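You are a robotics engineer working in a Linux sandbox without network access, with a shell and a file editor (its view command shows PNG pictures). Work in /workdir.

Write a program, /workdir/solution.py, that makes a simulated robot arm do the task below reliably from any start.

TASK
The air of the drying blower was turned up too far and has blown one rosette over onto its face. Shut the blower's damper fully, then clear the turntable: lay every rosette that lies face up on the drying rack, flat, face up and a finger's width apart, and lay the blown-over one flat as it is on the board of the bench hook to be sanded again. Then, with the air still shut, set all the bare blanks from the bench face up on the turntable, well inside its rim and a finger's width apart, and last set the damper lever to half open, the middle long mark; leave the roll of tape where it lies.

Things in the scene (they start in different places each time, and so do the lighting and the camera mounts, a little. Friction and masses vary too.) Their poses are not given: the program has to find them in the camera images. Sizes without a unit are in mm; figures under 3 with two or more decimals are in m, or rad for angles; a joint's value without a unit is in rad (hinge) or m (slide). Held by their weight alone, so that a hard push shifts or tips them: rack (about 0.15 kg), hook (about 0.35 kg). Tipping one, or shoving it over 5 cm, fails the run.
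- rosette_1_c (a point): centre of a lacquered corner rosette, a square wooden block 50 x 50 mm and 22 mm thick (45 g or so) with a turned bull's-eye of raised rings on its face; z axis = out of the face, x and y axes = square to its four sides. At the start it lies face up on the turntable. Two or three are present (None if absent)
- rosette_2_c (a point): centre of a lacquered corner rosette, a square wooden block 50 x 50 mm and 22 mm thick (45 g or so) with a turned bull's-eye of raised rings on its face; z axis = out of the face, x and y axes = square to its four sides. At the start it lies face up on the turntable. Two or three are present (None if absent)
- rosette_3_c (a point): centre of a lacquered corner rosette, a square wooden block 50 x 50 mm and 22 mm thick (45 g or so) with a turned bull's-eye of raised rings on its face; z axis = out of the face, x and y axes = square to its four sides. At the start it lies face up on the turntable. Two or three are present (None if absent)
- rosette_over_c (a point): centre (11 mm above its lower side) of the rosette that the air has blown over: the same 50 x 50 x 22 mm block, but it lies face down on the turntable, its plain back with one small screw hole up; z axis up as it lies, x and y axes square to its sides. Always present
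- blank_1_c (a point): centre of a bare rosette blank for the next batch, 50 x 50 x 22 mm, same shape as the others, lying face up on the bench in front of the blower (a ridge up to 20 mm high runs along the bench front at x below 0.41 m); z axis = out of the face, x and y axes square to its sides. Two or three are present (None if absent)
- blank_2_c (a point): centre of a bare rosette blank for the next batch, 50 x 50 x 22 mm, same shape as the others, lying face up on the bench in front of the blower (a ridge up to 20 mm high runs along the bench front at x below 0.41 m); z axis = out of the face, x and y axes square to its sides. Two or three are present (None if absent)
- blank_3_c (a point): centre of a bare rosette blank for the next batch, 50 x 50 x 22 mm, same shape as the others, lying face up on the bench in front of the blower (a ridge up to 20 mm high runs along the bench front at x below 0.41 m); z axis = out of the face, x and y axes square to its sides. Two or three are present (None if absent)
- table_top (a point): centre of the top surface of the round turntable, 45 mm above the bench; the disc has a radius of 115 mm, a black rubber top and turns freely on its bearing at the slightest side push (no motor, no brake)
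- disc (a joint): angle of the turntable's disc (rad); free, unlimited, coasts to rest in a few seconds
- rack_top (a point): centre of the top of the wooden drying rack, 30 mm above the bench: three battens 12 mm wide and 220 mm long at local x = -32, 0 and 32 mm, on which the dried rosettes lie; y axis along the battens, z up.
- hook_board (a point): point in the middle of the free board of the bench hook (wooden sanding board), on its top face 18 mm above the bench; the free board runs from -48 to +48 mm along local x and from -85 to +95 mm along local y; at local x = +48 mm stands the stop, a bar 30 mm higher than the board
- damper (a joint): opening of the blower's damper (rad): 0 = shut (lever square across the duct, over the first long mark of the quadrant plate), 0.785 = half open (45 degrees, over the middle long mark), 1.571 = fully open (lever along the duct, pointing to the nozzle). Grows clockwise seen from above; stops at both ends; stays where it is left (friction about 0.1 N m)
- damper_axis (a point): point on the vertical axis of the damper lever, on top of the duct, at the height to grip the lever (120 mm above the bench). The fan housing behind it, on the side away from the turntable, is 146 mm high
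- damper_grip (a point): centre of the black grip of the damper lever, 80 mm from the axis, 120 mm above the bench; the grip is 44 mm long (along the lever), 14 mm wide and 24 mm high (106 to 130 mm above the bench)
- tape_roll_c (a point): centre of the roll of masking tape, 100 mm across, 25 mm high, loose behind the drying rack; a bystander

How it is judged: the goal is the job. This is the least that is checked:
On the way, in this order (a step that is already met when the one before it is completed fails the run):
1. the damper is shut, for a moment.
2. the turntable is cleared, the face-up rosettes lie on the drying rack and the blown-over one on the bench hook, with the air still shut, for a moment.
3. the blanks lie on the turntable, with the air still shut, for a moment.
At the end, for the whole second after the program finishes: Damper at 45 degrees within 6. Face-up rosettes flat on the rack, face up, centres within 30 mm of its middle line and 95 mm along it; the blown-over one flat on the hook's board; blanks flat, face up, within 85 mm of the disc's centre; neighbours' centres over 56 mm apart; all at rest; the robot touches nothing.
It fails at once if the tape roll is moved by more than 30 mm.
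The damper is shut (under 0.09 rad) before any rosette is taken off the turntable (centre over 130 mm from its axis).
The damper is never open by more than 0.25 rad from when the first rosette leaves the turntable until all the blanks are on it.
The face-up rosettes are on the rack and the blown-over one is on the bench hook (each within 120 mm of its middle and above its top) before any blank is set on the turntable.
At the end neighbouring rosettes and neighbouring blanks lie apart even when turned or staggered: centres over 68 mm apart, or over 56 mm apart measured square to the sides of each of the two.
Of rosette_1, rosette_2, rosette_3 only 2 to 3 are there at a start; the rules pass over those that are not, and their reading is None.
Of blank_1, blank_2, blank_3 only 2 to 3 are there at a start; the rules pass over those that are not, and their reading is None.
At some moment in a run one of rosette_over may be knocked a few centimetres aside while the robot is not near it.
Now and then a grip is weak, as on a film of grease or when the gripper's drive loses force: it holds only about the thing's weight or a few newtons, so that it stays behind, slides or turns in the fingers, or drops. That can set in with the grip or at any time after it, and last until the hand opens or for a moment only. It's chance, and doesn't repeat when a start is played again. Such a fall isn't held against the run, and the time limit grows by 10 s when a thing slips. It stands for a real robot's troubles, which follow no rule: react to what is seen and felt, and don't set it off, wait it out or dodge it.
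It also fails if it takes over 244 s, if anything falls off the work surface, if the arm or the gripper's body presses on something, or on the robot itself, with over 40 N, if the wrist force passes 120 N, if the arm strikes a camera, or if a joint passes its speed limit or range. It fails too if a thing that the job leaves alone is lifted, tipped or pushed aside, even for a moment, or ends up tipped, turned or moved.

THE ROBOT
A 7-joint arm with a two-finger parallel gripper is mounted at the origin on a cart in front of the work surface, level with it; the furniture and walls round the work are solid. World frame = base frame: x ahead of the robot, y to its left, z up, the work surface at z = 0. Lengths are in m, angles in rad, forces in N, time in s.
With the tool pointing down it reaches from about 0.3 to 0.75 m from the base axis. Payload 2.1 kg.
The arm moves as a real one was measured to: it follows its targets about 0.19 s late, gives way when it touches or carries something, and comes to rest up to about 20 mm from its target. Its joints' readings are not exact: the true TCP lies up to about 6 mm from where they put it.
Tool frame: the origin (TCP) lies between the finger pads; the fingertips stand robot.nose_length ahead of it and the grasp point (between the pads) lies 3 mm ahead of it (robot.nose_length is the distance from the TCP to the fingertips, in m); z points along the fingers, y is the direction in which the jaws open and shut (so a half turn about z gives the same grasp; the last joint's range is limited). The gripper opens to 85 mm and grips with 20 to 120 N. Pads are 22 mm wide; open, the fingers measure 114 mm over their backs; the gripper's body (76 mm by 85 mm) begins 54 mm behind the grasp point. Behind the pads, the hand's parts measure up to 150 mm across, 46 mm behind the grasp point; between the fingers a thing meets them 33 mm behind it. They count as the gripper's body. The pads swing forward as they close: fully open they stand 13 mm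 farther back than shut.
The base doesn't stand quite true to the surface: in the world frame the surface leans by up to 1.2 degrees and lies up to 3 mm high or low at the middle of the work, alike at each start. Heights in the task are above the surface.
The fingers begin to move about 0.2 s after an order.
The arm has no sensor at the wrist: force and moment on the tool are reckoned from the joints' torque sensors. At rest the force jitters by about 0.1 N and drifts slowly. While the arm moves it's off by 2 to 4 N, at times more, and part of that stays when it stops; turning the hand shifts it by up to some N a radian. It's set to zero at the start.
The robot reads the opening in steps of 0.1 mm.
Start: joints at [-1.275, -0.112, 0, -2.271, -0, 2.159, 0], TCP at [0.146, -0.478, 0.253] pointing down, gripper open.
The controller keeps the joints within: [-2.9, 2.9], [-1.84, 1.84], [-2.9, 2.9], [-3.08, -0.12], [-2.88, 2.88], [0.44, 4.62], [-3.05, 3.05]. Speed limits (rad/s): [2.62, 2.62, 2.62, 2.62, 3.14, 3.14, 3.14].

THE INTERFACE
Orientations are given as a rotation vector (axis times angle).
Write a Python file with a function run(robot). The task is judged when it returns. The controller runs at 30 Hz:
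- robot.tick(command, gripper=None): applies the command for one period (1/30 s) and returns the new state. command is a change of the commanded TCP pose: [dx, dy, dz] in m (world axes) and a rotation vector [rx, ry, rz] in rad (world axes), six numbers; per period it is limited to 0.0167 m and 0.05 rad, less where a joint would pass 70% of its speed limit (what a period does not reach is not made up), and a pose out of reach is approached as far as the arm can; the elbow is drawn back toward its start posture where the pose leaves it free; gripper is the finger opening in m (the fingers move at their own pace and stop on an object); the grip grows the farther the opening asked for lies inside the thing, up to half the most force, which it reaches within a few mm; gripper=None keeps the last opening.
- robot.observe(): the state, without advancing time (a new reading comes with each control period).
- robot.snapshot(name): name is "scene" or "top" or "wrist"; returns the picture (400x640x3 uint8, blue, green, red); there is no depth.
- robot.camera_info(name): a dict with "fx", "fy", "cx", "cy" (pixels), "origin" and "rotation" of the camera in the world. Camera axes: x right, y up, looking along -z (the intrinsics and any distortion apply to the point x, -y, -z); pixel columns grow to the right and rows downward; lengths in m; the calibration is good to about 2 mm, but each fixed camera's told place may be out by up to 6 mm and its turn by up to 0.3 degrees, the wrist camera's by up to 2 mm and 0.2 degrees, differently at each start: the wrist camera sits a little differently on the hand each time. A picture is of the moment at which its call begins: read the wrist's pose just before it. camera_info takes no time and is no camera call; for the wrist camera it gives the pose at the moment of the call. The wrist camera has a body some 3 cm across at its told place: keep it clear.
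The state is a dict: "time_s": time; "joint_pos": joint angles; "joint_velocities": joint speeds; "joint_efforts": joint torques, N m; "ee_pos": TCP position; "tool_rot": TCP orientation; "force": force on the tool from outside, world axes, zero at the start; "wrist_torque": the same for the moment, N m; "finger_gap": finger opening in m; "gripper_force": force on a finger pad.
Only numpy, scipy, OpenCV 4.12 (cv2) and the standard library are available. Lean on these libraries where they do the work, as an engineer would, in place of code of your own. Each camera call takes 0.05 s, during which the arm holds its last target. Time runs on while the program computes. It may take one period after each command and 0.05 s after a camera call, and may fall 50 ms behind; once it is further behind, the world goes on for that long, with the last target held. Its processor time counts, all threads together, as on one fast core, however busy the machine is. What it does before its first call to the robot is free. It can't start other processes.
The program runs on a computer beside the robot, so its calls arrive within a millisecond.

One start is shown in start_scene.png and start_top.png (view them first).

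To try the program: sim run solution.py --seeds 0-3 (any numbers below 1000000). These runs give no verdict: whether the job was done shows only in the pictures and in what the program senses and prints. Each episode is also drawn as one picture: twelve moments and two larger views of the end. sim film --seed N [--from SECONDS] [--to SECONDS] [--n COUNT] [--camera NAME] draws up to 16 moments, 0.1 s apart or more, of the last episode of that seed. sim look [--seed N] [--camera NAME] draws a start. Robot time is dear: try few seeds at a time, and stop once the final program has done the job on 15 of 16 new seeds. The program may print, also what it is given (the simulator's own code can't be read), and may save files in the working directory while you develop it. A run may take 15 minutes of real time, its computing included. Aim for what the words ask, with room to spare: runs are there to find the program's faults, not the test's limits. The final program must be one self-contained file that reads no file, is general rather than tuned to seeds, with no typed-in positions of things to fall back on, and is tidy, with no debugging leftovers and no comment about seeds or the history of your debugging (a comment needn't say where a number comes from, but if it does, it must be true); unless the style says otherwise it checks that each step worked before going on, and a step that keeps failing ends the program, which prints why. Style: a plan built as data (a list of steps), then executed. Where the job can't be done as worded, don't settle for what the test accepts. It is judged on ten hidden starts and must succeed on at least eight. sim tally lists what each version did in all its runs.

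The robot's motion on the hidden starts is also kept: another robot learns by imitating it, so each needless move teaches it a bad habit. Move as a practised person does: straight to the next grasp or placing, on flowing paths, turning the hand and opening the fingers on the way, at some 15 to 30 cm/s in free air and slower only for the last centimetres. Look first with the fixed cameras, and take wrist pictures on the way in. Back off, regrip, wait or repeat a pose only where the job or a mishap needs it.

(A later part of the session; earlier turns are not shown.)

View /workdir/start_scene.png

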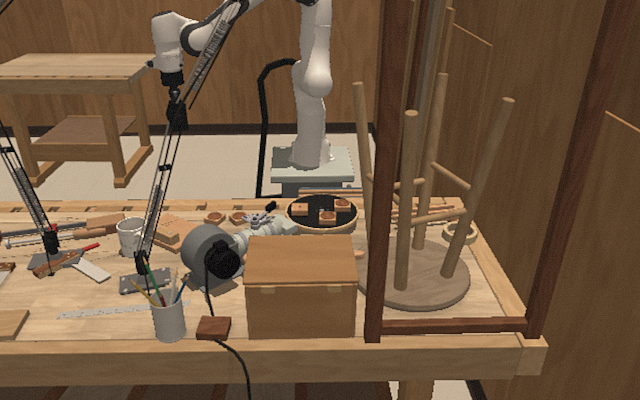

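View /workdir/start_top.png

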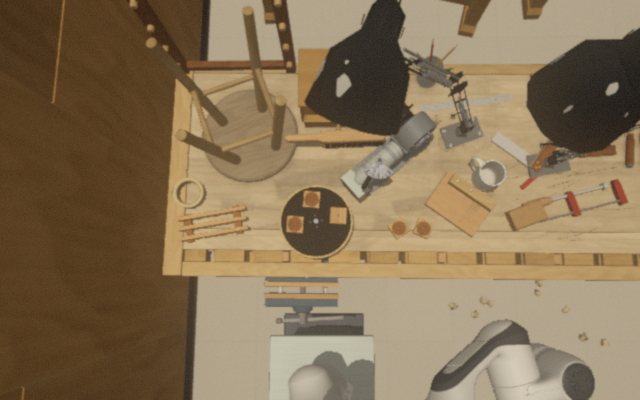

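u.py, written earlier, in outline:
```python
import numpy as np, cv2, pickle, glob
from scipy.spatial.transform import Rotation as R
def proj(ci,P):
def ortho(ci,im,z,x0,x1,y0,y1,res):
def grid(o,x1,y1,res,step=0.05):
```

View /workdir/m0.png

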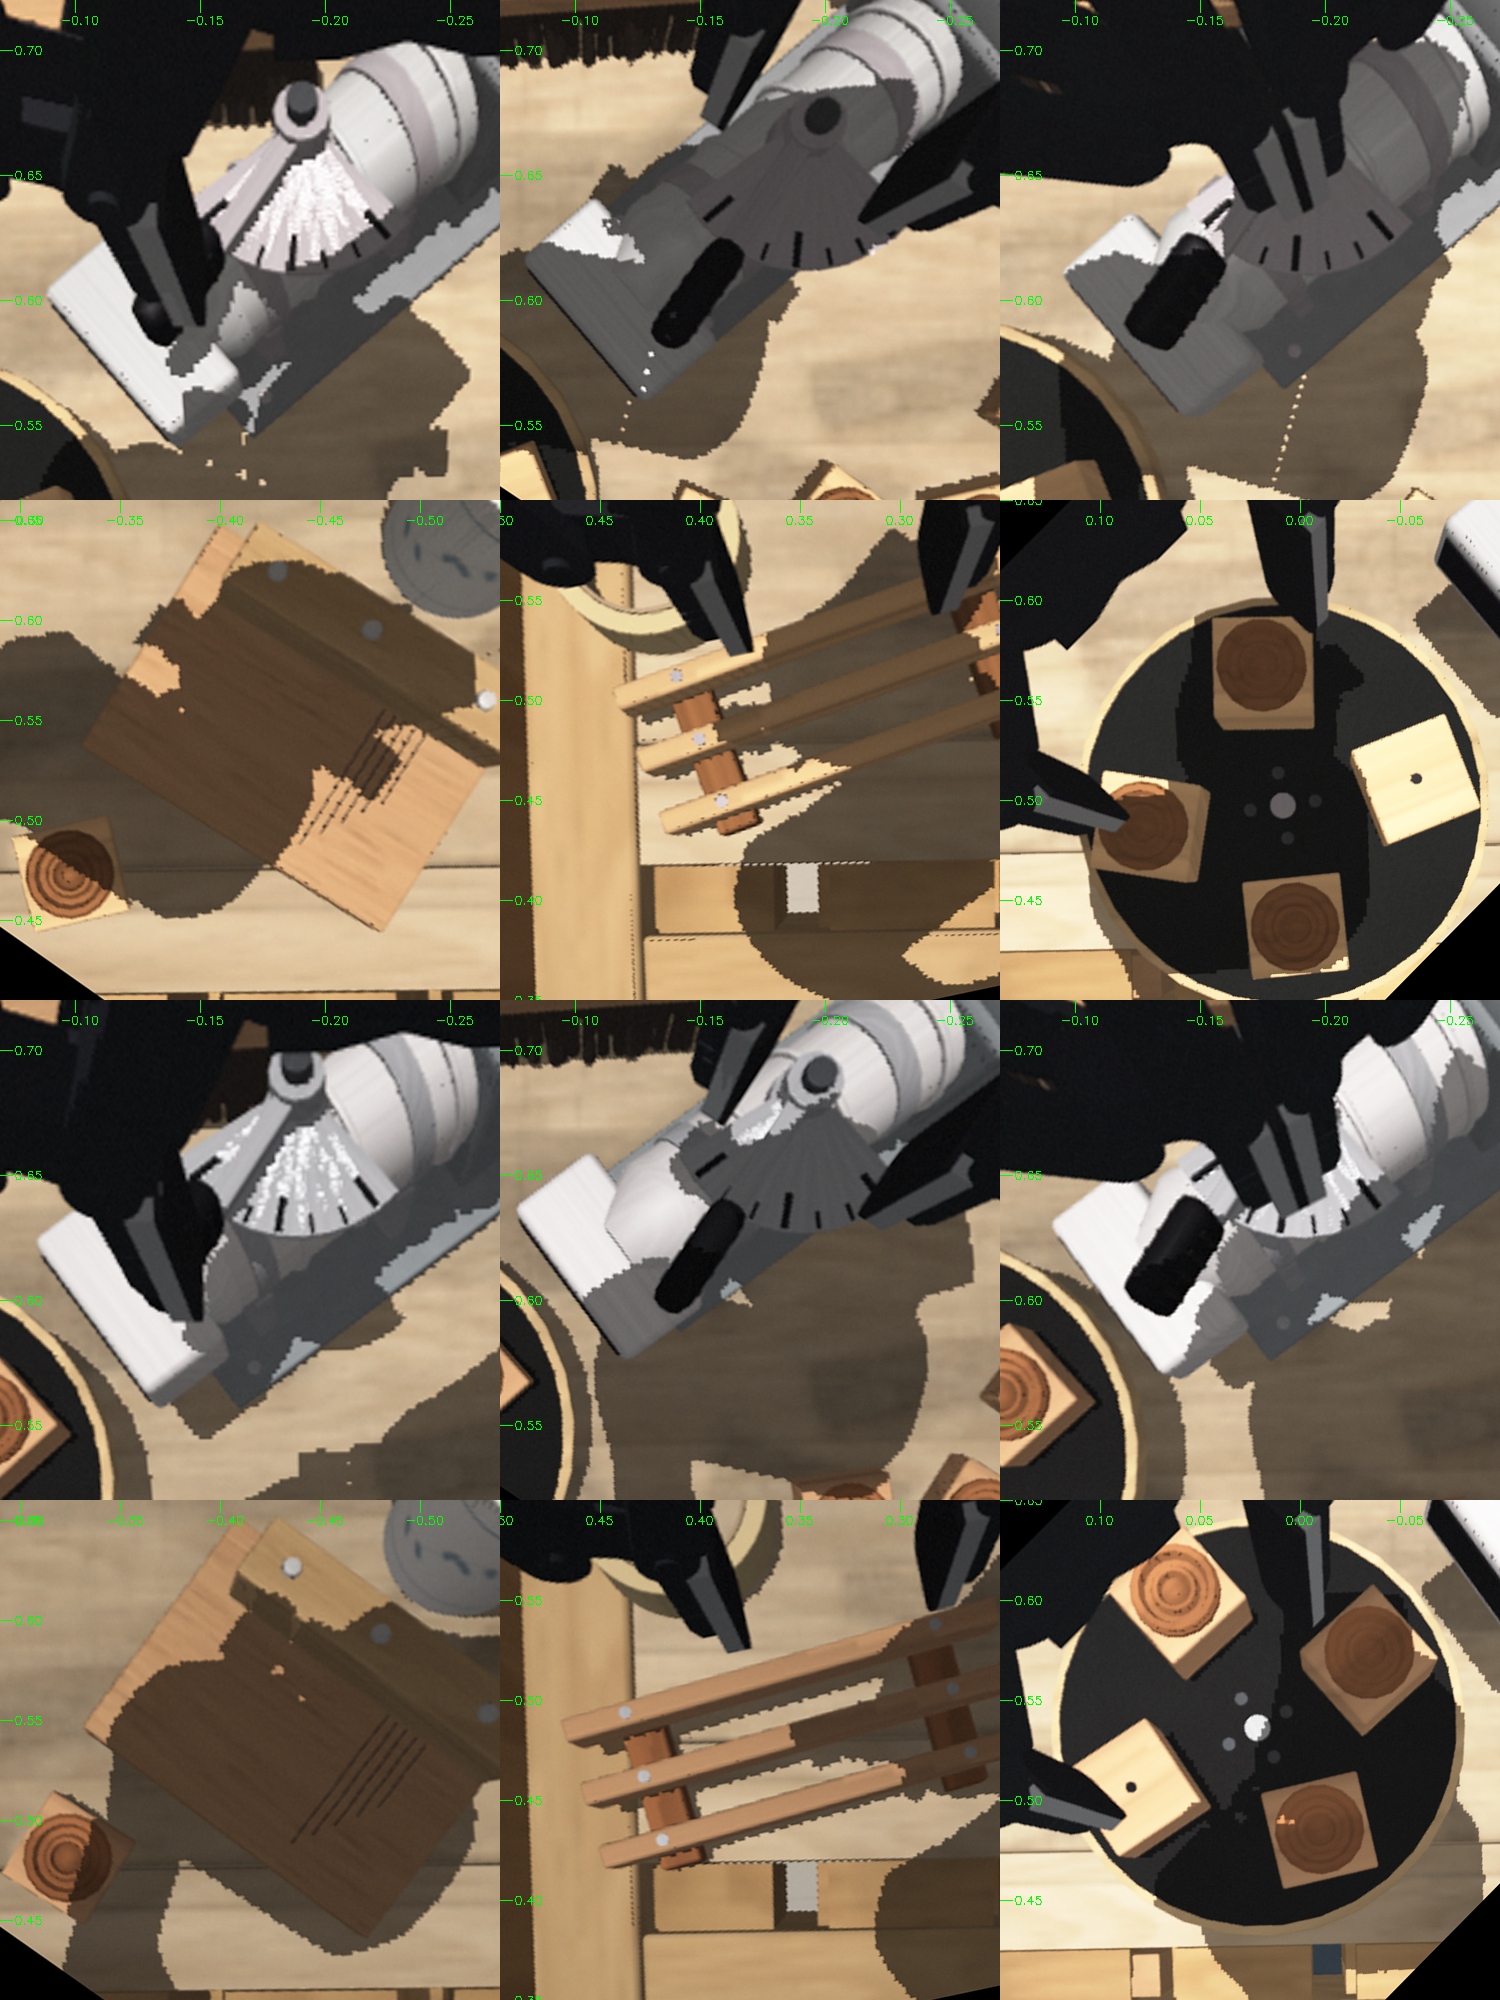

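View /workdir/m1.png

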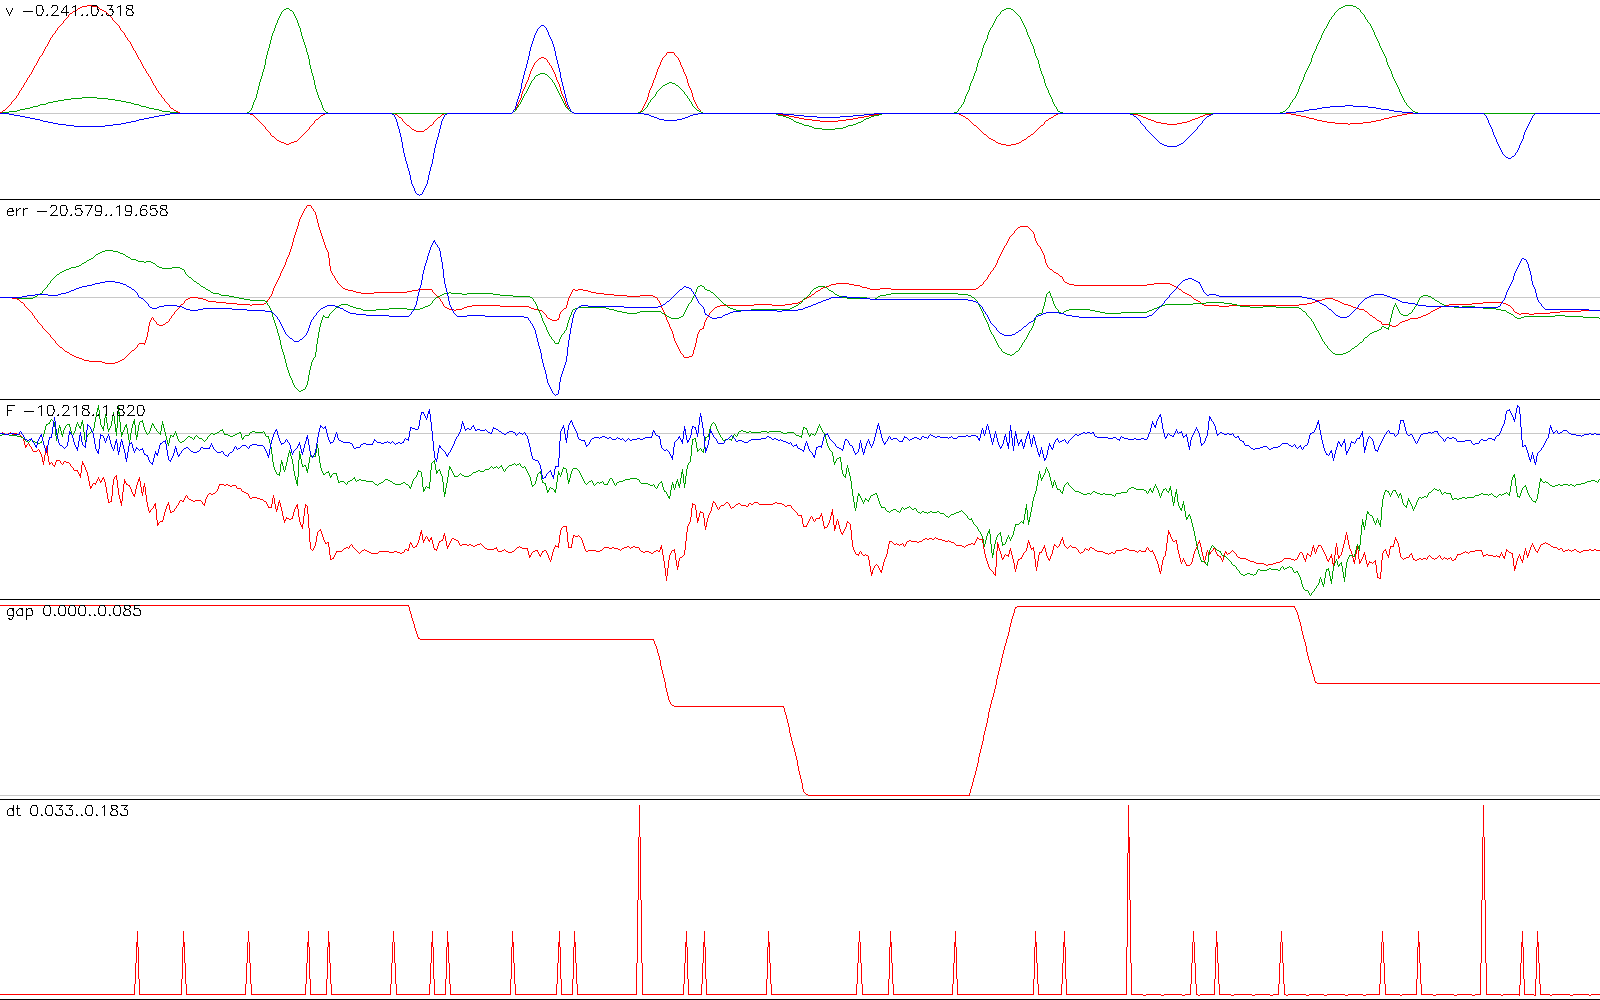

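```bash
cd /workdir; python3 -c "
from u import *
d=pickle.load(open(sorted(glob.glob('d/start*'))[0],'rb')); ci=d['top'][0]
o=[]
for f in sorted(glob.glob('tops/*')):
    L=np.log(cv2.GaussianBlur(cv2.imread(f).astype(np.float32),(0,0),.8)+6)
    w=ortho(ci,L[...,1]-L[...,0],0.03,0.35,0.8,-0.6,0.55,0.0025); r=ortho(ci,L[...,2]-L[...,1],0.03,0.35,0.8,-0.6,0.55,0.0025)
    print(f,np.median(w).round(2),np.median(r).round(2),end='; ')
    o.append(np.hstack([(w-np.median(w))*500+110,(r-np.median(r))*500+90]))
o=[o[i] for i in (0,4,5,6,8,10,11,15,17,20,22,23,24,25,32,34,35,38)]
cv2.imwrite('m0.png',np.vstack([np.hstack(o[i:i+2]) for i in range(0,18,2)]).clip(0,255))
o=[]
for f in sorted(glob.glob('d/survey*')):
    log,sh=pickle.load(open(f,'rb'))
    w=[x for x in sh if x[0]=='wrist'][2::3]
    o.append(np.hstack([cv2.resize(np.clip(w[i][3][r:r+170,c:c+170].astype(float)*2.5,0,255),None,fx=3,fy=3,interpolation=0) for i,r,c in((3,200,240),(4,120,220),(5,160,250))]))
    print(w[4][3][215,250:330,1])
cv2.imwrite('m1.png',np.vstack(o))
"
```

View /workdir/m0.png

View /workdir/m1.png

```text
tops/00.png 0.21 0.1; tops/01.png 0.27 0.13; tops/02.png 0.23 0.11; tops/03.png 0.2 0.11; tops/04.png 0.21 0.07; tops/05.png 0.24 0.08; tops/06.png 0.19 0.09; tops/07.png 0.22 0.1; tops/08.png 0.26 0.08; tops/09.png 0.22 0.1; tops/10.png 0.23 0.12; tops/11.png 0.21 0.11; tops/12.png 0.2 0.09; tops/13.png 0.21 0.1; tops/14.png 0.22 0.12; tops/15.png 0.21 0.08; tops/16.png 0.22 0.09; tops/17.png 0.29 0.14; tops/18.png 0.24 0.12; tops/19.png 0.22 0.11; tops/20.png 0.23 0.12; tops/21.png 0.2 0.1; tops/22.png 0.21 0.09; tops/23.png 0.27 0.14; tops/24.png 0.19 0.05; tops/25.png 0.23 0.12; tops/26.png 0.19 0.09; tops/27.png 0.23 0.1; tops/28.png 0.18 0.09; tops/29.png 0.24 0.12; tops/30.png 0.2 0.11; tops/31.png 0.23 0.1; tops/32.png 0.18 0.06; tops/33.png 0.17 0.08; tops/34.png 0.25 0.12; tops/35.png 0.23 0.11; tops/36.png 0.24 0.1; tops/37.png 0.22 0.09; tops/38.png 0.21 0.09; tops/39.png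 0.21 0.1; [102  75  72  73  72  74  73  75  75  75  73  72  72  75  73  76  54  24
  12  15  28  57  72  73  74  74  76  75  75  73  72  72  76  74  74  73
  74  74  73  76  71  70  70  73  71  70  71  72  70  70  70  72  73  70
  70  72  73  74  74  74  48  18  15  15  47  68  74  74  76  75  75  74
  71  74  73  73  70  68  67  68]
[78 81 82 80 80 80 76 77 78 76 75 73 75 71 72 73 73 73 75 70 64 65 63 63
 62 63 64 63 64 63 63 64 63 65 64 65 65 67 75 76 78 80 78 78 77 80 54 19
 42 70 65 38 26 18 17 17 14 17 17 15 17 17 21 23 24 19 58 81 78 78 78 78
 79 80 81 79 79 76 79 75]
[ WARN:0@1.627] global loadsave.cpp:1063 imwrite_ Unsupported depth image for selected encoder is fallbacked to CV_8U.
```

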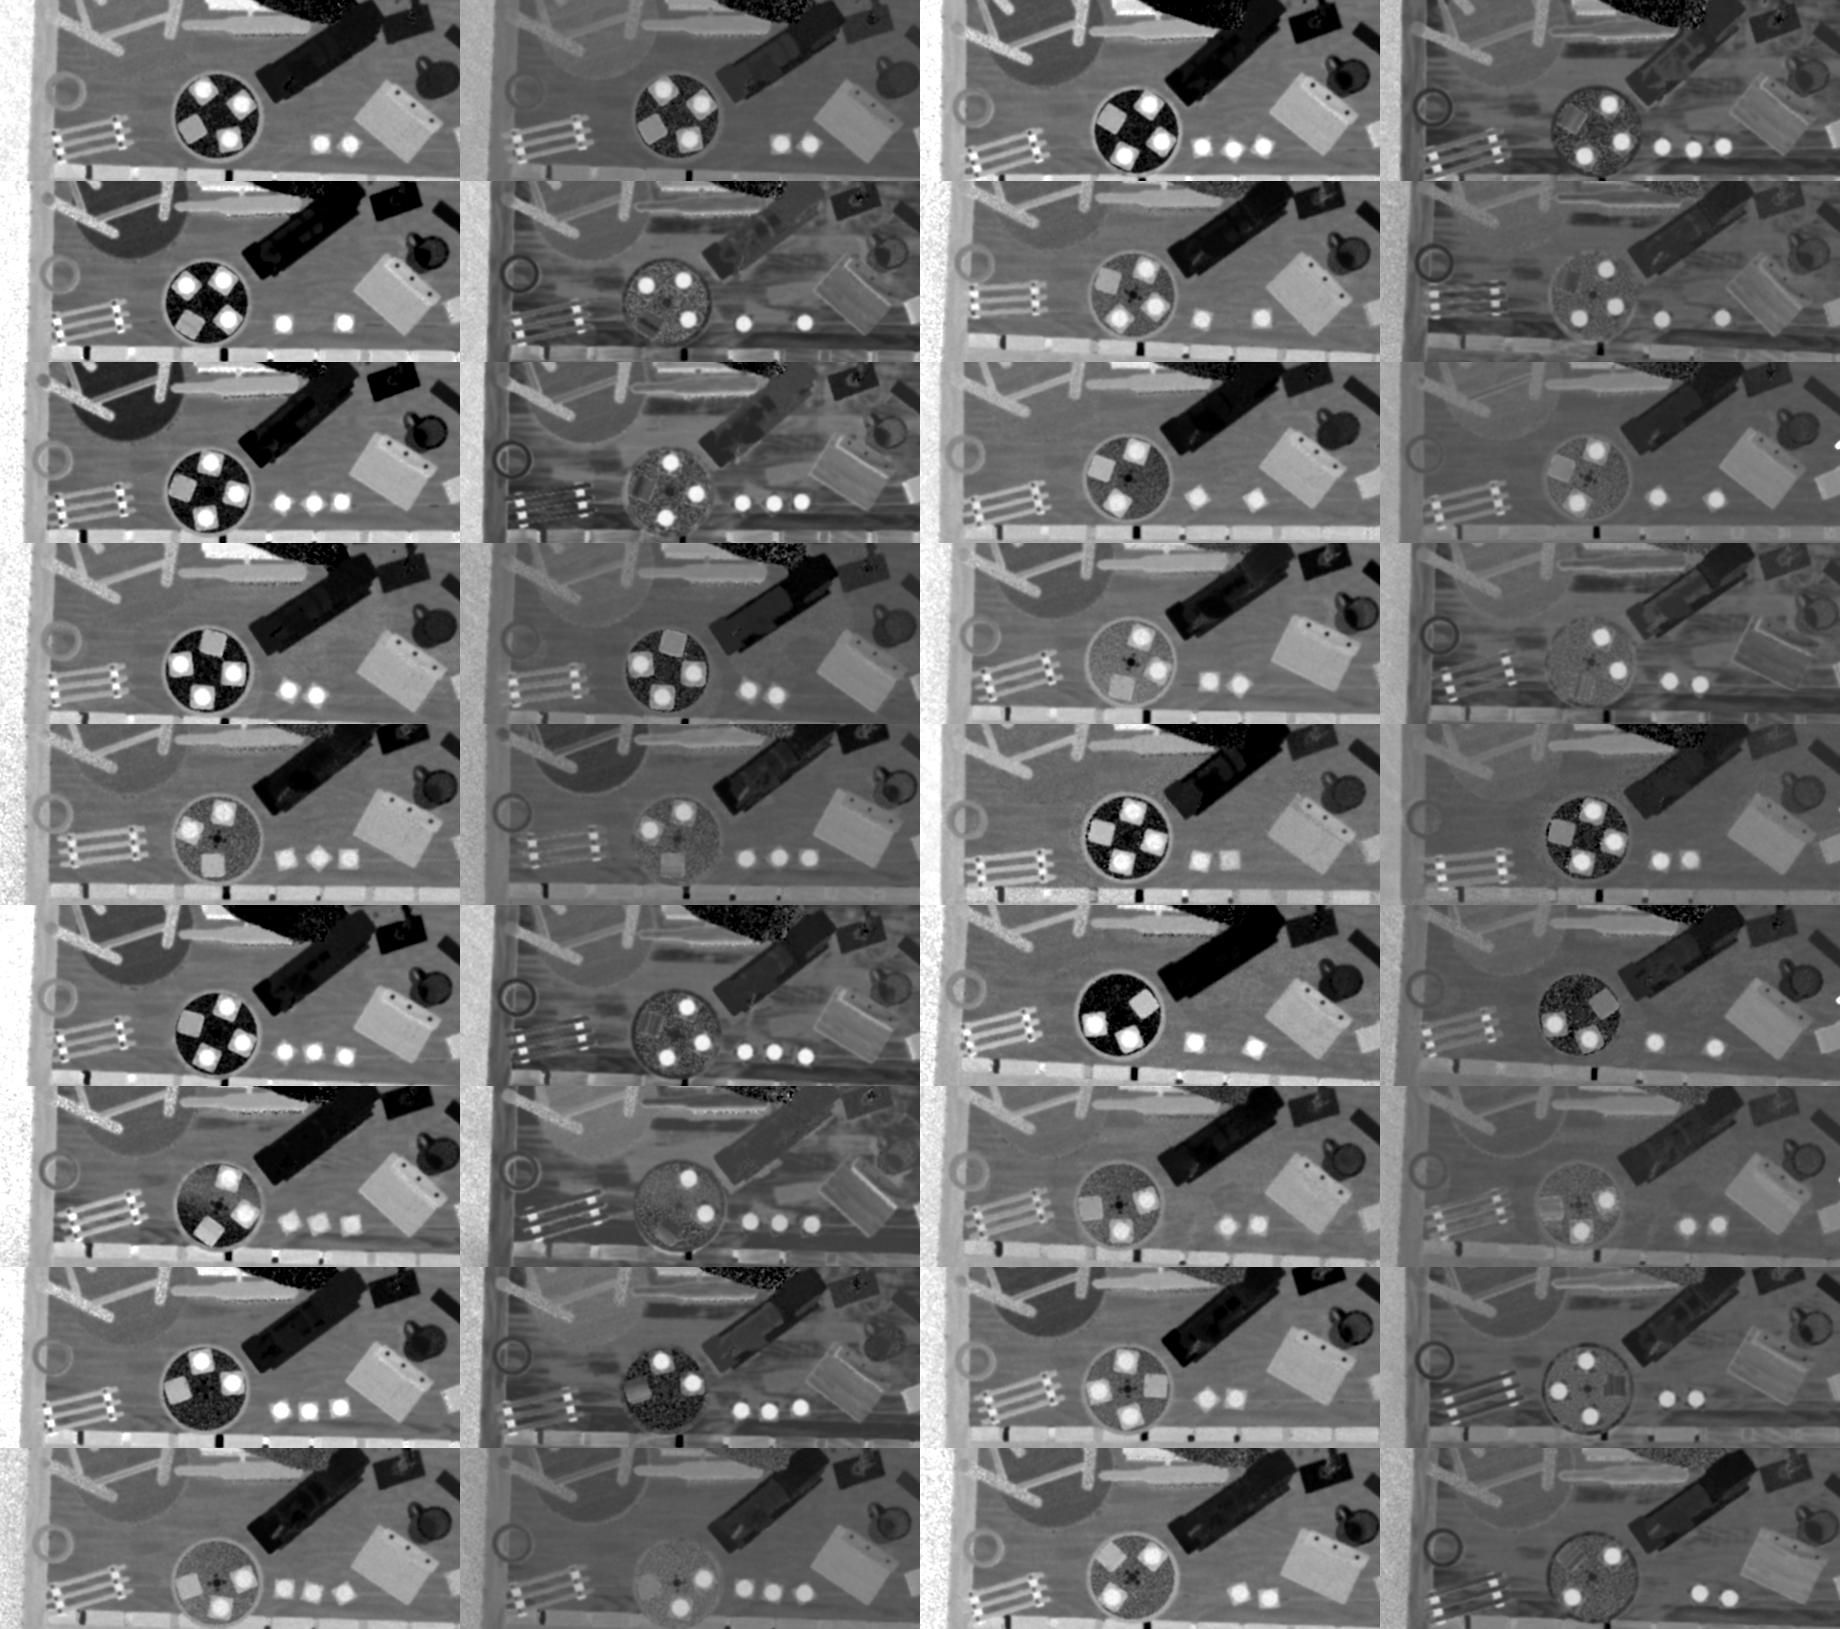

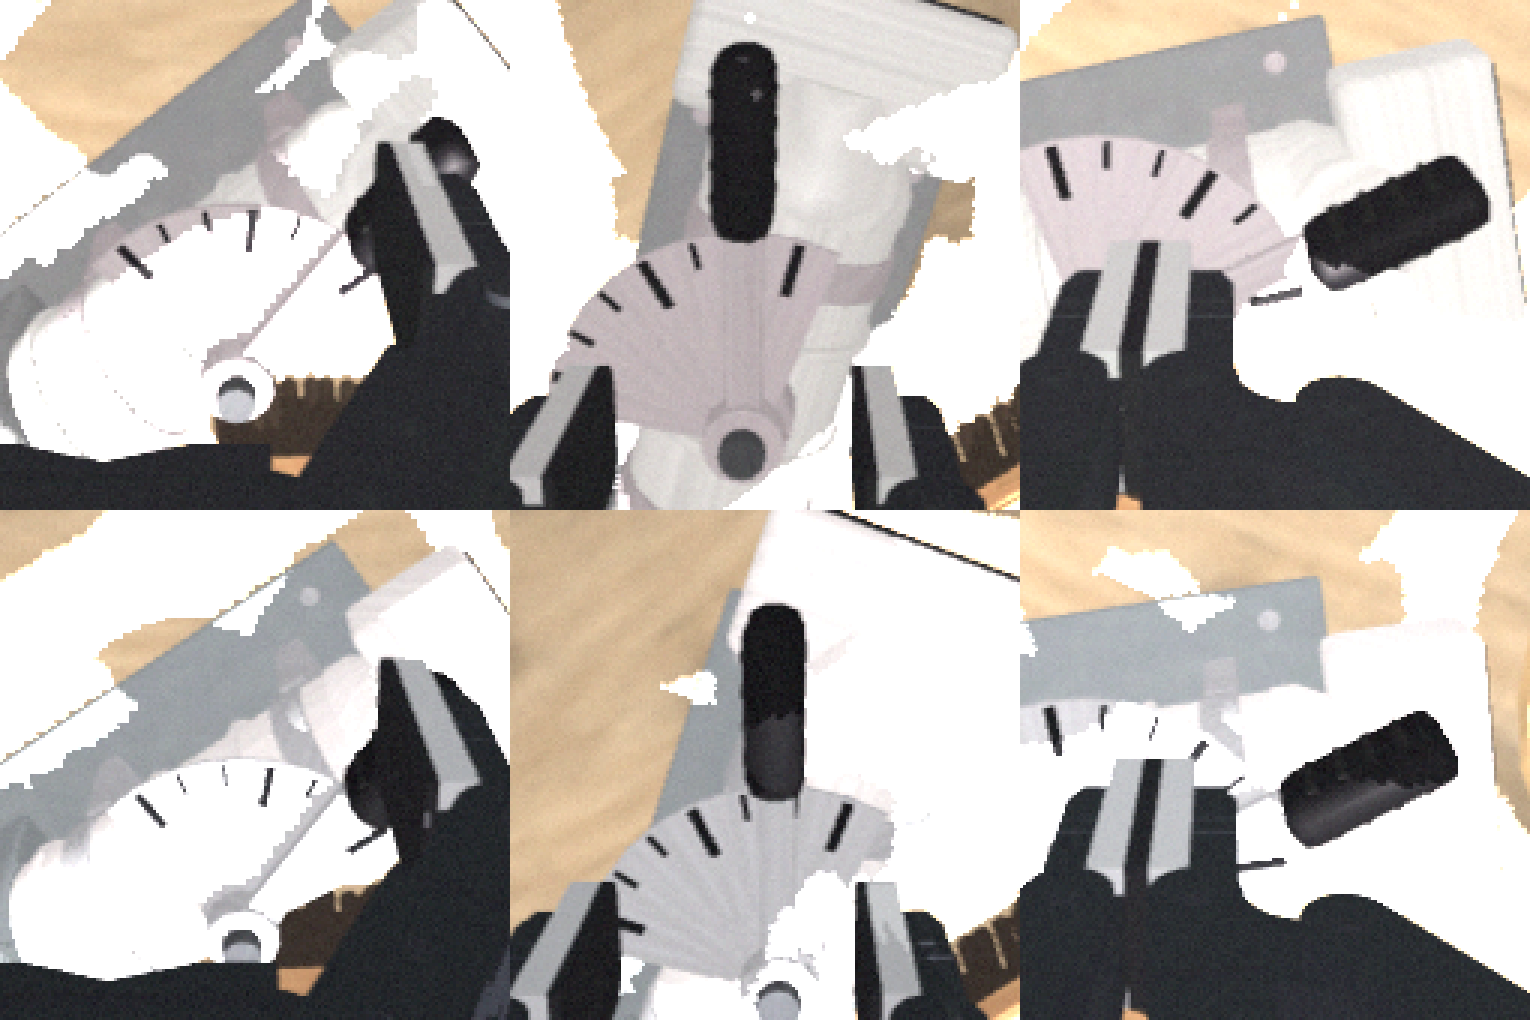

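```bash
cd /workdir; cat > per.py <<'E'
"""Shut the blower's damper, clear the turntable, load the blanks, set the damper half open."""
from collections import deque
from dataclasses import dataclass

import cv2
import numpy as np
from scipy import ndimage, optimize
from scipy.spatial.transform import Rotation

cv2.setNumThreads(1)

# Sizes of things (m, rad). A pose is (x, y, z, yaw); a block's z is that of its underside.
BLOCK_HALF, BLOCK_HIGH, RING_RADIUS, RING_HIGH = 0.025, 0.022, 0.0225, 0.019
DISC_RADIUS, RUBBER_RADIUS, DISC_TOP = 0.115, 0.110, 0.045
RACK_TOP, HOOK_TOP = 0.030, 0.018
GRIP_RADIUS, GRIP_MIDDLE, QUADRANT_TOP = 0.080, 0.118, 0.102
SHUT, HALF_OPEN = 0.0, np.pi / 4
WORK_AREA = ((0.56, 0.0), (0.26, 0.66))  # centre and half size of the bench within reach


def unit(angle):
    return np.stack([np.cos(angle), np.sin(angle)], -1)


def wrap(angle, period=2 * np.pi):
    return (angle + period / 2) % period - period / 2


def turned(xy, angle):
    c, s = np.cos(angle), np.sin(angle)
    return np.asarray(xy) @ np.array([[c, s], [-s, c]])


def to_world(pose, xy):
    return turned(xy, pose[3]) + pose[:2]


def to_local(pose, xy):
    return turned(np.asarray(xy) - pose[:2], -pose[3])


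def distance(a, b):
    return float(np.hypot(a[0] - b[0], a[1] - b[1]))


# ---------------------------------------------------------------- pictures

class View:
    """A calibrated picture. Its colour ratios 'warm' and 'red' are blind to shadows."""

    LOG = np.log(np.arange(256, dtype=np.float32) + 6)

    def __init__(self, info, image, gap=None):
        self.info = info
        self.origin = np.array(info["origin"], float)
        self.axes = Rotation.from_rotvec(info["rotation"]).as_matrix()
        blue, green, red = cv2.split(cv2.LUT(cv2.GaussianBlur(image, (3, 3), 0.7), self.LOG))
        self.light, self.warm, self.red = green, green - blue, red - green
        self.wood = self.warm + 0.3 * np.clip(green, np.log(40), np.log(90))  # wood on black rubber
        self.clear = np.ones(green.shape, np.float32)
        if gap is not None:
            self.mask_hand(gap)

    def mask_hand(self, gap):
        """Mark the part of the wrist picture that the gripper fills at this opening."""
        inner = 1060 * gap - 8
        edge = [(inner, 345), (inner, 236), (inner + 36, 236), (inner + 95, 292), (350, 312), (350, 400)]
        polygon = [(294 + u, v) for u, v in edge] + [(294 - u, v) for u, v in edge[::-1]]
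        cv2.fillPoly(self.clear, [np.int32(polygon)], 0)

    def pixels(self, xy, z):
        xy = np.asarray(xy, np.float32)
        axes, origin = np.float32(self.axes), np.float32(self.origin)
        x, y, z = xy[..., 0] - origin[0], xy[..., 1] - origin[1], np.float32(z) - origin[2]
        right, up, back = (x * axes[0, k] + y * axes[1, k] + z * axes[2, k] for k in range(3))
        back = np.minimum(back, -1e-3)
        info = self.info
        return (np.float32(info["cx"] - info["fx"] * right / back),
                np.float32(info["cy"] + info["fy"] * up / back))

    def sample(self, channel, xy, z):
        """The channel's values at a table of world points, and which of them are in clear view."""
        u, v = self.pixels(xy, z)
        return (cv2.remap(channel, u, v, cv2.INTER_LINEAR, borderMode=cv2.BORDER_REPLICATE),
                cv2.remap(self.clear, u, v, cv2.INTER_NEAREST) > 0)


def grid(centre, half, step):
    """A table of points round a centre: rows run along x, columns along y."""
    nx, ny = np.int32(np.round(np.broadcast_to(half, 2) / step))
    return np.float32(np.moveaxis(np.mgrid[-nx:nx + 1, -ny:ny + 1], 0, -1) * step + np.asarray(centre)[:2])


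def round_kernel(size):
    return cv2.getStructuringElement(cv2.MORPH_ELLIPSE, (size, size))


def in_box(xy, x0, x1, y0, y1):
    return (xy[..., 0] > x0) & (xy[..., 0] < x1) & (xy[..., 1] > y0) & (xy[..., 1] < y1)


def match(plan, points, pattern, size, angles):
    """Best score, place and angle of a weight pattern (a function of local xy) in a plan view."""
    local = grid((0, 0), size, points[1, 0, 0] - points[0, 0, 0])
    best = (-np.inf, None, None)
    for angle in angles:
        score = cv2.filter2D(plan, -1, np.float32(pattern(turned(local, -angle))),
                             borderType=cv2.BORDER_CONSTANT)
        _, peak, _, (column, row) = cv2.minMaxLoc(score)
        if peak > best[0]:
            best = (peak, np.float64(points[row, column]), angle)
    return best


def contrast(inside, around):
    """Weights that give the mean over one region less the mean over what surrounds it."""
    around = around & ~inside
    return inside / inside.sum() - around / around.sum()


def line_edge(start, end, count, z=0.0):
    """Edge samples, rows of (x, y, z, nx, ny), with the outside on the right of start -> end."""
    along = np.subtract(end, start)
    xy = start + along * np.linspace(0.1, 0.9, count)[:, None]
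    return np.c_[xy, np.tile([z, *(along[::-1] * (1, -1) / np.hypot(*along))], (count, 1))]


def circle_edge(radius, count, z=0.0):
    out = unit(np.linspace(0, 2 * np.pi, count, endpoint=False))
    return np.c_[out * radius, np.full(count, z), out]


def box_edge(x0, x1, y0, y1, counts, z=0.0):
    corners = [(x0, y0), (x1, y0), (x1, y1), (x0, y1)]
    return np.vstack([line_edge(corners[k], corners[(k + 1) % 4], counts[k % 2], z) for k in range(4)])


def outline(view, edge, pose, depth):
    """The edge in the world; where a side `depth` deep faces the camera, its foot is the outline."""
    xy, normal = to_world(pose, edge[:, :2]), turned(edge[:, 3:], pose[3])
    facing = np.sum((view.origin[:2] - xy) * normal, 1) > 0
    return xy, pose[2] + edge[:, 2] - depth * facing, normal


def fit_edge(view, channel, edge, pose, reaches, free, depth=0.0, least=0.03):
    """Move a pose until its edge lies where the channel drops outward.

    `free` lists the pose's coordinates to fit. Returns the pose and the share of the edge found.
    """
    pose, free = np.array(pose, float), list(free)
    pixel = np.linalg.norm(view.origin - pose[:3]) / view.info["fx"]
    for reach in reaches:
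        xy, z, normal = outline(view, edge, pose, depth)
        steps = np.arange(-np.ceil(2 * reach / pixel) - 3, np.ceil(2 * reach / pixel) + 4) * pixel / 2
        values, clear = view.sample(channel, xy[:, None] + steps[:, None] * normal[:, None], z[:, None])
        drop = values[:, :-4] - values[:, 4:]
        rows, peak = np.arange(len(xy)), drop[:, 1:-1].argmax(1) + 1
        before, top, after = (drop[rows, peak + k] for k in (-1, 0, 1))
        offset = steps[peak + 2] + pixel / 2 * np.clip(
            (after - before) / np.maximum(4 * top - 2 * before - 2 * after, 1e-6), -0.5, 0.5)
        usable = clear.all(1) & (top > least)
        if usable.sum() < 8:
            return pose, 0.0
        arm, ray = xy - pose[:2], (xy - view.origin[:2]) / (view.origin[2] - z)[:, None]
        slope = np.c_[normal, np.sum(ray * normal, 1), arm[:, 0] * normal[:, 1] - arm[:, 1] * normal[:, 0]]
        slope, offset, weight = slope[usable][:, free], offset[usable], np.ones(usable.sum())
        for scale in np.geomspace(max(reach, pixel), 0.6 * pixel, 6):
            change = np.linalg.lstsq(slope * weight[:, None], offset * weight, rcond=1e-3)[0]
            miss = offset - slope @ change
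            weight = 1 / np.sqrt(1 + (miss / scale) ** 2)
        pose[free] += change
    return pose, np.sum(np.abs(miss) < max(0.8 * pixel, 0.001)) / len(edge)


# ---------------------------------------------------------------- finding things

PLANAR = (0, 1, 3)
DISC_EDGE = circle_edge(RUBBER_RADIUS, 90)
RING_EDGE = circle_edge(RING_RADIUS, 48, RING_HIGH)
BLOCK_EDGE = box_edge(-BLOCK_HALF, BLOCK_HALF, -BLOCK_HALF, BLOCK_HALF, (12, 12), BLOCK_HIGH)
RACK_EDGE = np.vstack([box_edge(x - 0.006, x + 0.006, -0.11, 0.11, (3, 16)) for x in (-0.032, 0, 0.032)])
HOOK_EDGE = np.vstack([line_edge((0.048, 0.095), (-0.048, 0.095), 12), line_edge((-0.048, 0.095), (-0.048, -0.085), 20),
                       line_edge((-0.048, -0.085), (0.048, -0.085), 12)])


def bench_plan(view, z, step):
    """How much warmer than the bare bench each place of the work area is, from -1 to 1."""
    points = grid(*WORK_AREA, step)
    warm, _ = view.sample(view.warm, points, z)
    return np.clip((warm - np.median(warm)) / 0.13, -1, 1), points


def find_disc(view):
    points = grid(*WORK_AREA, 0.004)
    light, _ = view.sample(view.light, points, DISC_TOP)

    def rim(xy):
        radius = np.linalg.norm(xy, axis=-1)
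        return -contrast((radius > 0.094) & (radius < 0.108), (radius > 0.111) & (radius < 0.125))

    score, xy, _ = match(light - light.mean(), points, rim, 0.13, [0.0])
    pose, found = fit_edge(view, -view.light, DISC_EDGE, (*xy, DISC_TOP, 0), (0.008, 0.004), (0, 1))
    return pose if score > 0.3 and found > 0.5 else None


def find_rack(view):
    def battens(xy):
        across = np.abs(np.abs(np.abs(xy[..., 0]) - 0.016) - 0.016)
        return contrast((across < 0.006) & (np.abs(xy[..., 1]) < 0.11), in_box(xy, -0.052, 0.052, -0.12, 0.12))

    score, xy, yaw = match(*bench_plan(view, RACK_TOP, 0.004), battens, 0.13, np.radians(np.arange(-90, 90, 4)))
    pose, found = fit_edge(view, view.warm, RACK_EDGE, (*xy, RACK_TOP, yaw), (0.008, 0.004, 0.004), PLANAR, 0.008)
    print('rack',round(score,2),round(found,2),end=' ')
    return pose if score > 0.3 and found > 0.4 else None


def find_hook(view):
    def board(xy):
        return contrast(in_box(xy, -0.048, 0.08, -0.085, 0.095), in_box(xy, -0.068, 0.1, -0.105, 0.115))

    plan, points = bench_plan(view, HOOK_TOP, 0.006)
    score, xy, yaw = match(np.maximum(plan, 0), points, board, 0.16, np.radians(np.arange(-90, 90, 6)))
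    pose, found = fit_edge(view, view.warm, HOOK_EDGE, (*xy, HOOK_TOP, yaw), (0.012, 0.006, 0.004), PLANAR, HOOK_TOP)
    print('hook',round(score,2),round(found,2),end=' ')
    return pose if score > 0.4 and found > 0.5 else None


def find_damper(view, disc):
    """Rough pose of the quadrant (on the lever's axis, x toward 'shut') from the grey blower's body."""
    def blower(xy):
        return -contrast(in_box(xy, -0.05, 0.05, -0.135, 0.12), in_box(xy, -0.07, 0.07, -0.155, 0.12))

    points = grid(disc, 0.42, 0.004)
    warm, _ = view.sample(view.warm, points, 0.04)
    plan = np.clip((warm - np.median(bench_plan(view, 0, 0.02)[0]*0+view.sample(view.warm, grid(*WORK_AREA,0.02), 0)[0])) / 0.13, -1, 0)
    plan[np.linalg.norm(points - disc[:2], axis=-1) < DISC_RADIUS] = 0
    score, xy, yaw = match(plan, points, blower, 0.17, np.radians(np.arange(120, 300, 3)))
    print('blower',round(score,2),end=' ')
    return np.array([*xy, QUADRANT_TOP, yaw])


def lever_angle(view, damper):
    """The damper's opening, from where the black grip lies about the axis; None if it isn't seen."""
    angles = np.radians(np.arange(-25, 116, 0.5))
    points = damper[:2] + np.linspace(0.072, 0.092, 9)[:, None, None] * unit(damper[3] - angles)
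    light, clear = view.sample(view.light, points, damper[2] + GRIP_MIDDLE - QUADRANT_TOP)
    light = np.where(clear.all(0), np.median(light, 0), np.inf)
    darkest = ndimage.maximum_filter1d(light, 9).argmin()
    runs, _ = ndimage.label(light < light[darkest] + 0.6)
    run = angles[runs == runs[darkest]]
    return run.mean() if runs[darkest] and np.radians(6) < np.ptp(run) < np.radians(26) else None


@dataclass(eq=False)
class Block:
    pose: np.ndarray
    face_up: bool
    kind: str = ""


def fit_block(view, xy, z, on_rubber):
    """The block that lies about xy on a support at height z, or None."""
    channel = view.wood if on_rubber else view.warm
    yaws = np.radians(np.arange(0, 90, 5))
    edges = [outline(view, BLOCK_EDGE, np.array([*xy, z, yaw]), BLOCK_HIGH) for yaw in yaws]
    points, heights, normals = (np.array(part) for part in zip(*edges))
    inner, clear = view.sample(channel, points - 0.002 * normals, heights)
    outer, _ = view.sample(channel, points + 0.003 * normals, heights)
    yaw = yaws[np.sum(np.clip(inner - outer, -0.1, 0.1 + 0.2 * on_rubber) * clear, 1).argmax()]
    pose, found = fit_edge(view, channel, BLOCK_EDGE, (*xy, z, yaw), (0.004, 0.002), PLANAR, BLOCK_HIGH)
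    spokes = unit(pose[3] + np.pi / 4 + np.pi / 2 * np.arange(4))[:, None]
    red, clear = view.sample(view.red, pose[:2] + spokes * np.array([0.012, 0.016, 0.028, 0.030])[:, None], z + RING_HIGH)
    step=np.median(red[:, :2].mean(1) - red[:, 2:].mean(1))
    b=Block(pose, step>0.06); b.found=found; b.step=step
    b.ring=fit_edge(view, view.red, RING_EDGE, pose, (0.004, 0.002,0.002), (0,1,2) if view.origin[2]<1 else (0,1))
    return b


def find_blocks(view, centre, half, support):
    """All blocks in a region. support(xy) gives the height they lie at and whether that is rubber."""
    step = 0.003
    z = support(centre)[0] + BLOCK_HIGH / 2
    points = grid(centre, half, step)
    colour, clear = view.sample(view.wood + view.red, points, z)
    colour = cv2.morphologyEx(cv2.blur(colour, (2, 2)), cv2.MORPH_OPEN, round_kernel(11))
    lumps = cv2.morphologyEx(colour, cv2.MORPH_TOPHAT, round_kernel(23))
    labels, count = ndimage.label(lumps > np.maximum(0.12, 0.6 * cv2.dilate(lumps, round_kernel(11))))
    blocks = []
    for label in range(1, count + 1):
        lump = labels == label
        if 0.0006 < lump.sum() * step ** 2 < 0.004 and clear[lump].mean() > 0.7:
            xy = points[lump].mean(0)
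            height, on_rubber = support(xy)
            xy = view.origin[:2] + (xy - view.origin[:2]) * (view.origin[2] - height - 0.013) / (view.origin[2] - z)
            blocks.append(fit_block(view, xy, height, on_rubber))
    return blocks
E
cat > t1.py <<'E'
from u import *
import per as S, time
from per import *
def draw(im,v,edge,pose,depth=0,col=(0,255,0),k=1,off=(0,0)):
    xy,z,n=outline(v,edge,pose,depth); u,w=v.pixels(xy,z)
    for a,b in zip(u,w): cv2.circle(im,(int((a+.5-off[0])*k),int((b+.5-off[1])*k)),1,col,-1)
if __name__=='__main__':
  ci=pickle.load(open(sorted(glob.glob('d/start*'))[0],'rb'))['top'][0]
  o=[]
  for f in sorted(glob.glob('tops/*')):
    im=cv2.imread(f); t=time.process_time(); v=View(ci,im); print(f[5:7],end=' ')
    d=find_disc(v); r=find_rack(v); h=find_hook(v); q=find_damper(v,d)
    sup=lambda xy:(DISC_TOP,True) if distance(xy,d)<.115 else (0,False)
    bl=find_blocks(v,(.53,-.1),(.13,.28),sup)
    print(round(time.process_time()-t,2),[(round(b.found,2),round(float(b.step),2),round(b.ring[1],2)) for b in bl].__repr__().replace('np.float64',''))
    big=cv2.resize(im[130:270,160:520],None,fx=2.5,fy=2.5,interpolation=cv2.INTER_CUBIC); kw=dict(k=2.5,off=(160,130))
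    draw(big,v,DISC_EDGE[::3],d,**kw)
    if r is not None: draw(big,v,RACK_EDGE[::2],r,**kw)
    if h is not None: draw(big,v,HOOK_EDGE,h,**kw)
    draw(big,v,np.vstack([circle_edge(.002,4),line_edge((0,0),(.07,0),8),line_edge((0,0),(0,-.07),8)]),q,col=(0,0,255),**kw)
    for b in bl: draw(big,v,BLOCK_EDGE[::2],b.pose,col=(255,0,0) if b.face_up else (0,0,255),**kw)
    o.append(big)
  for k in range(4): cv2.imwrite(f'm{k}.png',np.vstack([np.hstack(o[i:i+2]) for i in range(k*10,k*10+10,2)]))
E
python3 t1.py
```

View /workdir/m1.png

```text
00 rack 0.44 0.23 hook 0.69 0.98 
Traceback (most recent call last):
  File "/workdir/t1.py", line 12, in <module>
    d=find_disc(v); r=find_rack(v); h=find_hook(v); q=find_damper(v,d)
                                                      ~~~~~~~~~~~^^^^^
  File "/workdir/per.py", line 233, in find_damper
    points = grid(disc, 0.42, 0.004)
  File "/workdir/per.py", line 91, in grid
    return np.float32(np.moveaxis(np.mgrid[-nx:nx + 1, -ny:ny + 1], 0, -1) * step + np.asarray(centre)[:2])
                                                                                    ~~~~~~~~~~~~~~~~~~^^^^
IndexError: too many indices for array: array is 0-dimensional, but 1 were indexed
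```

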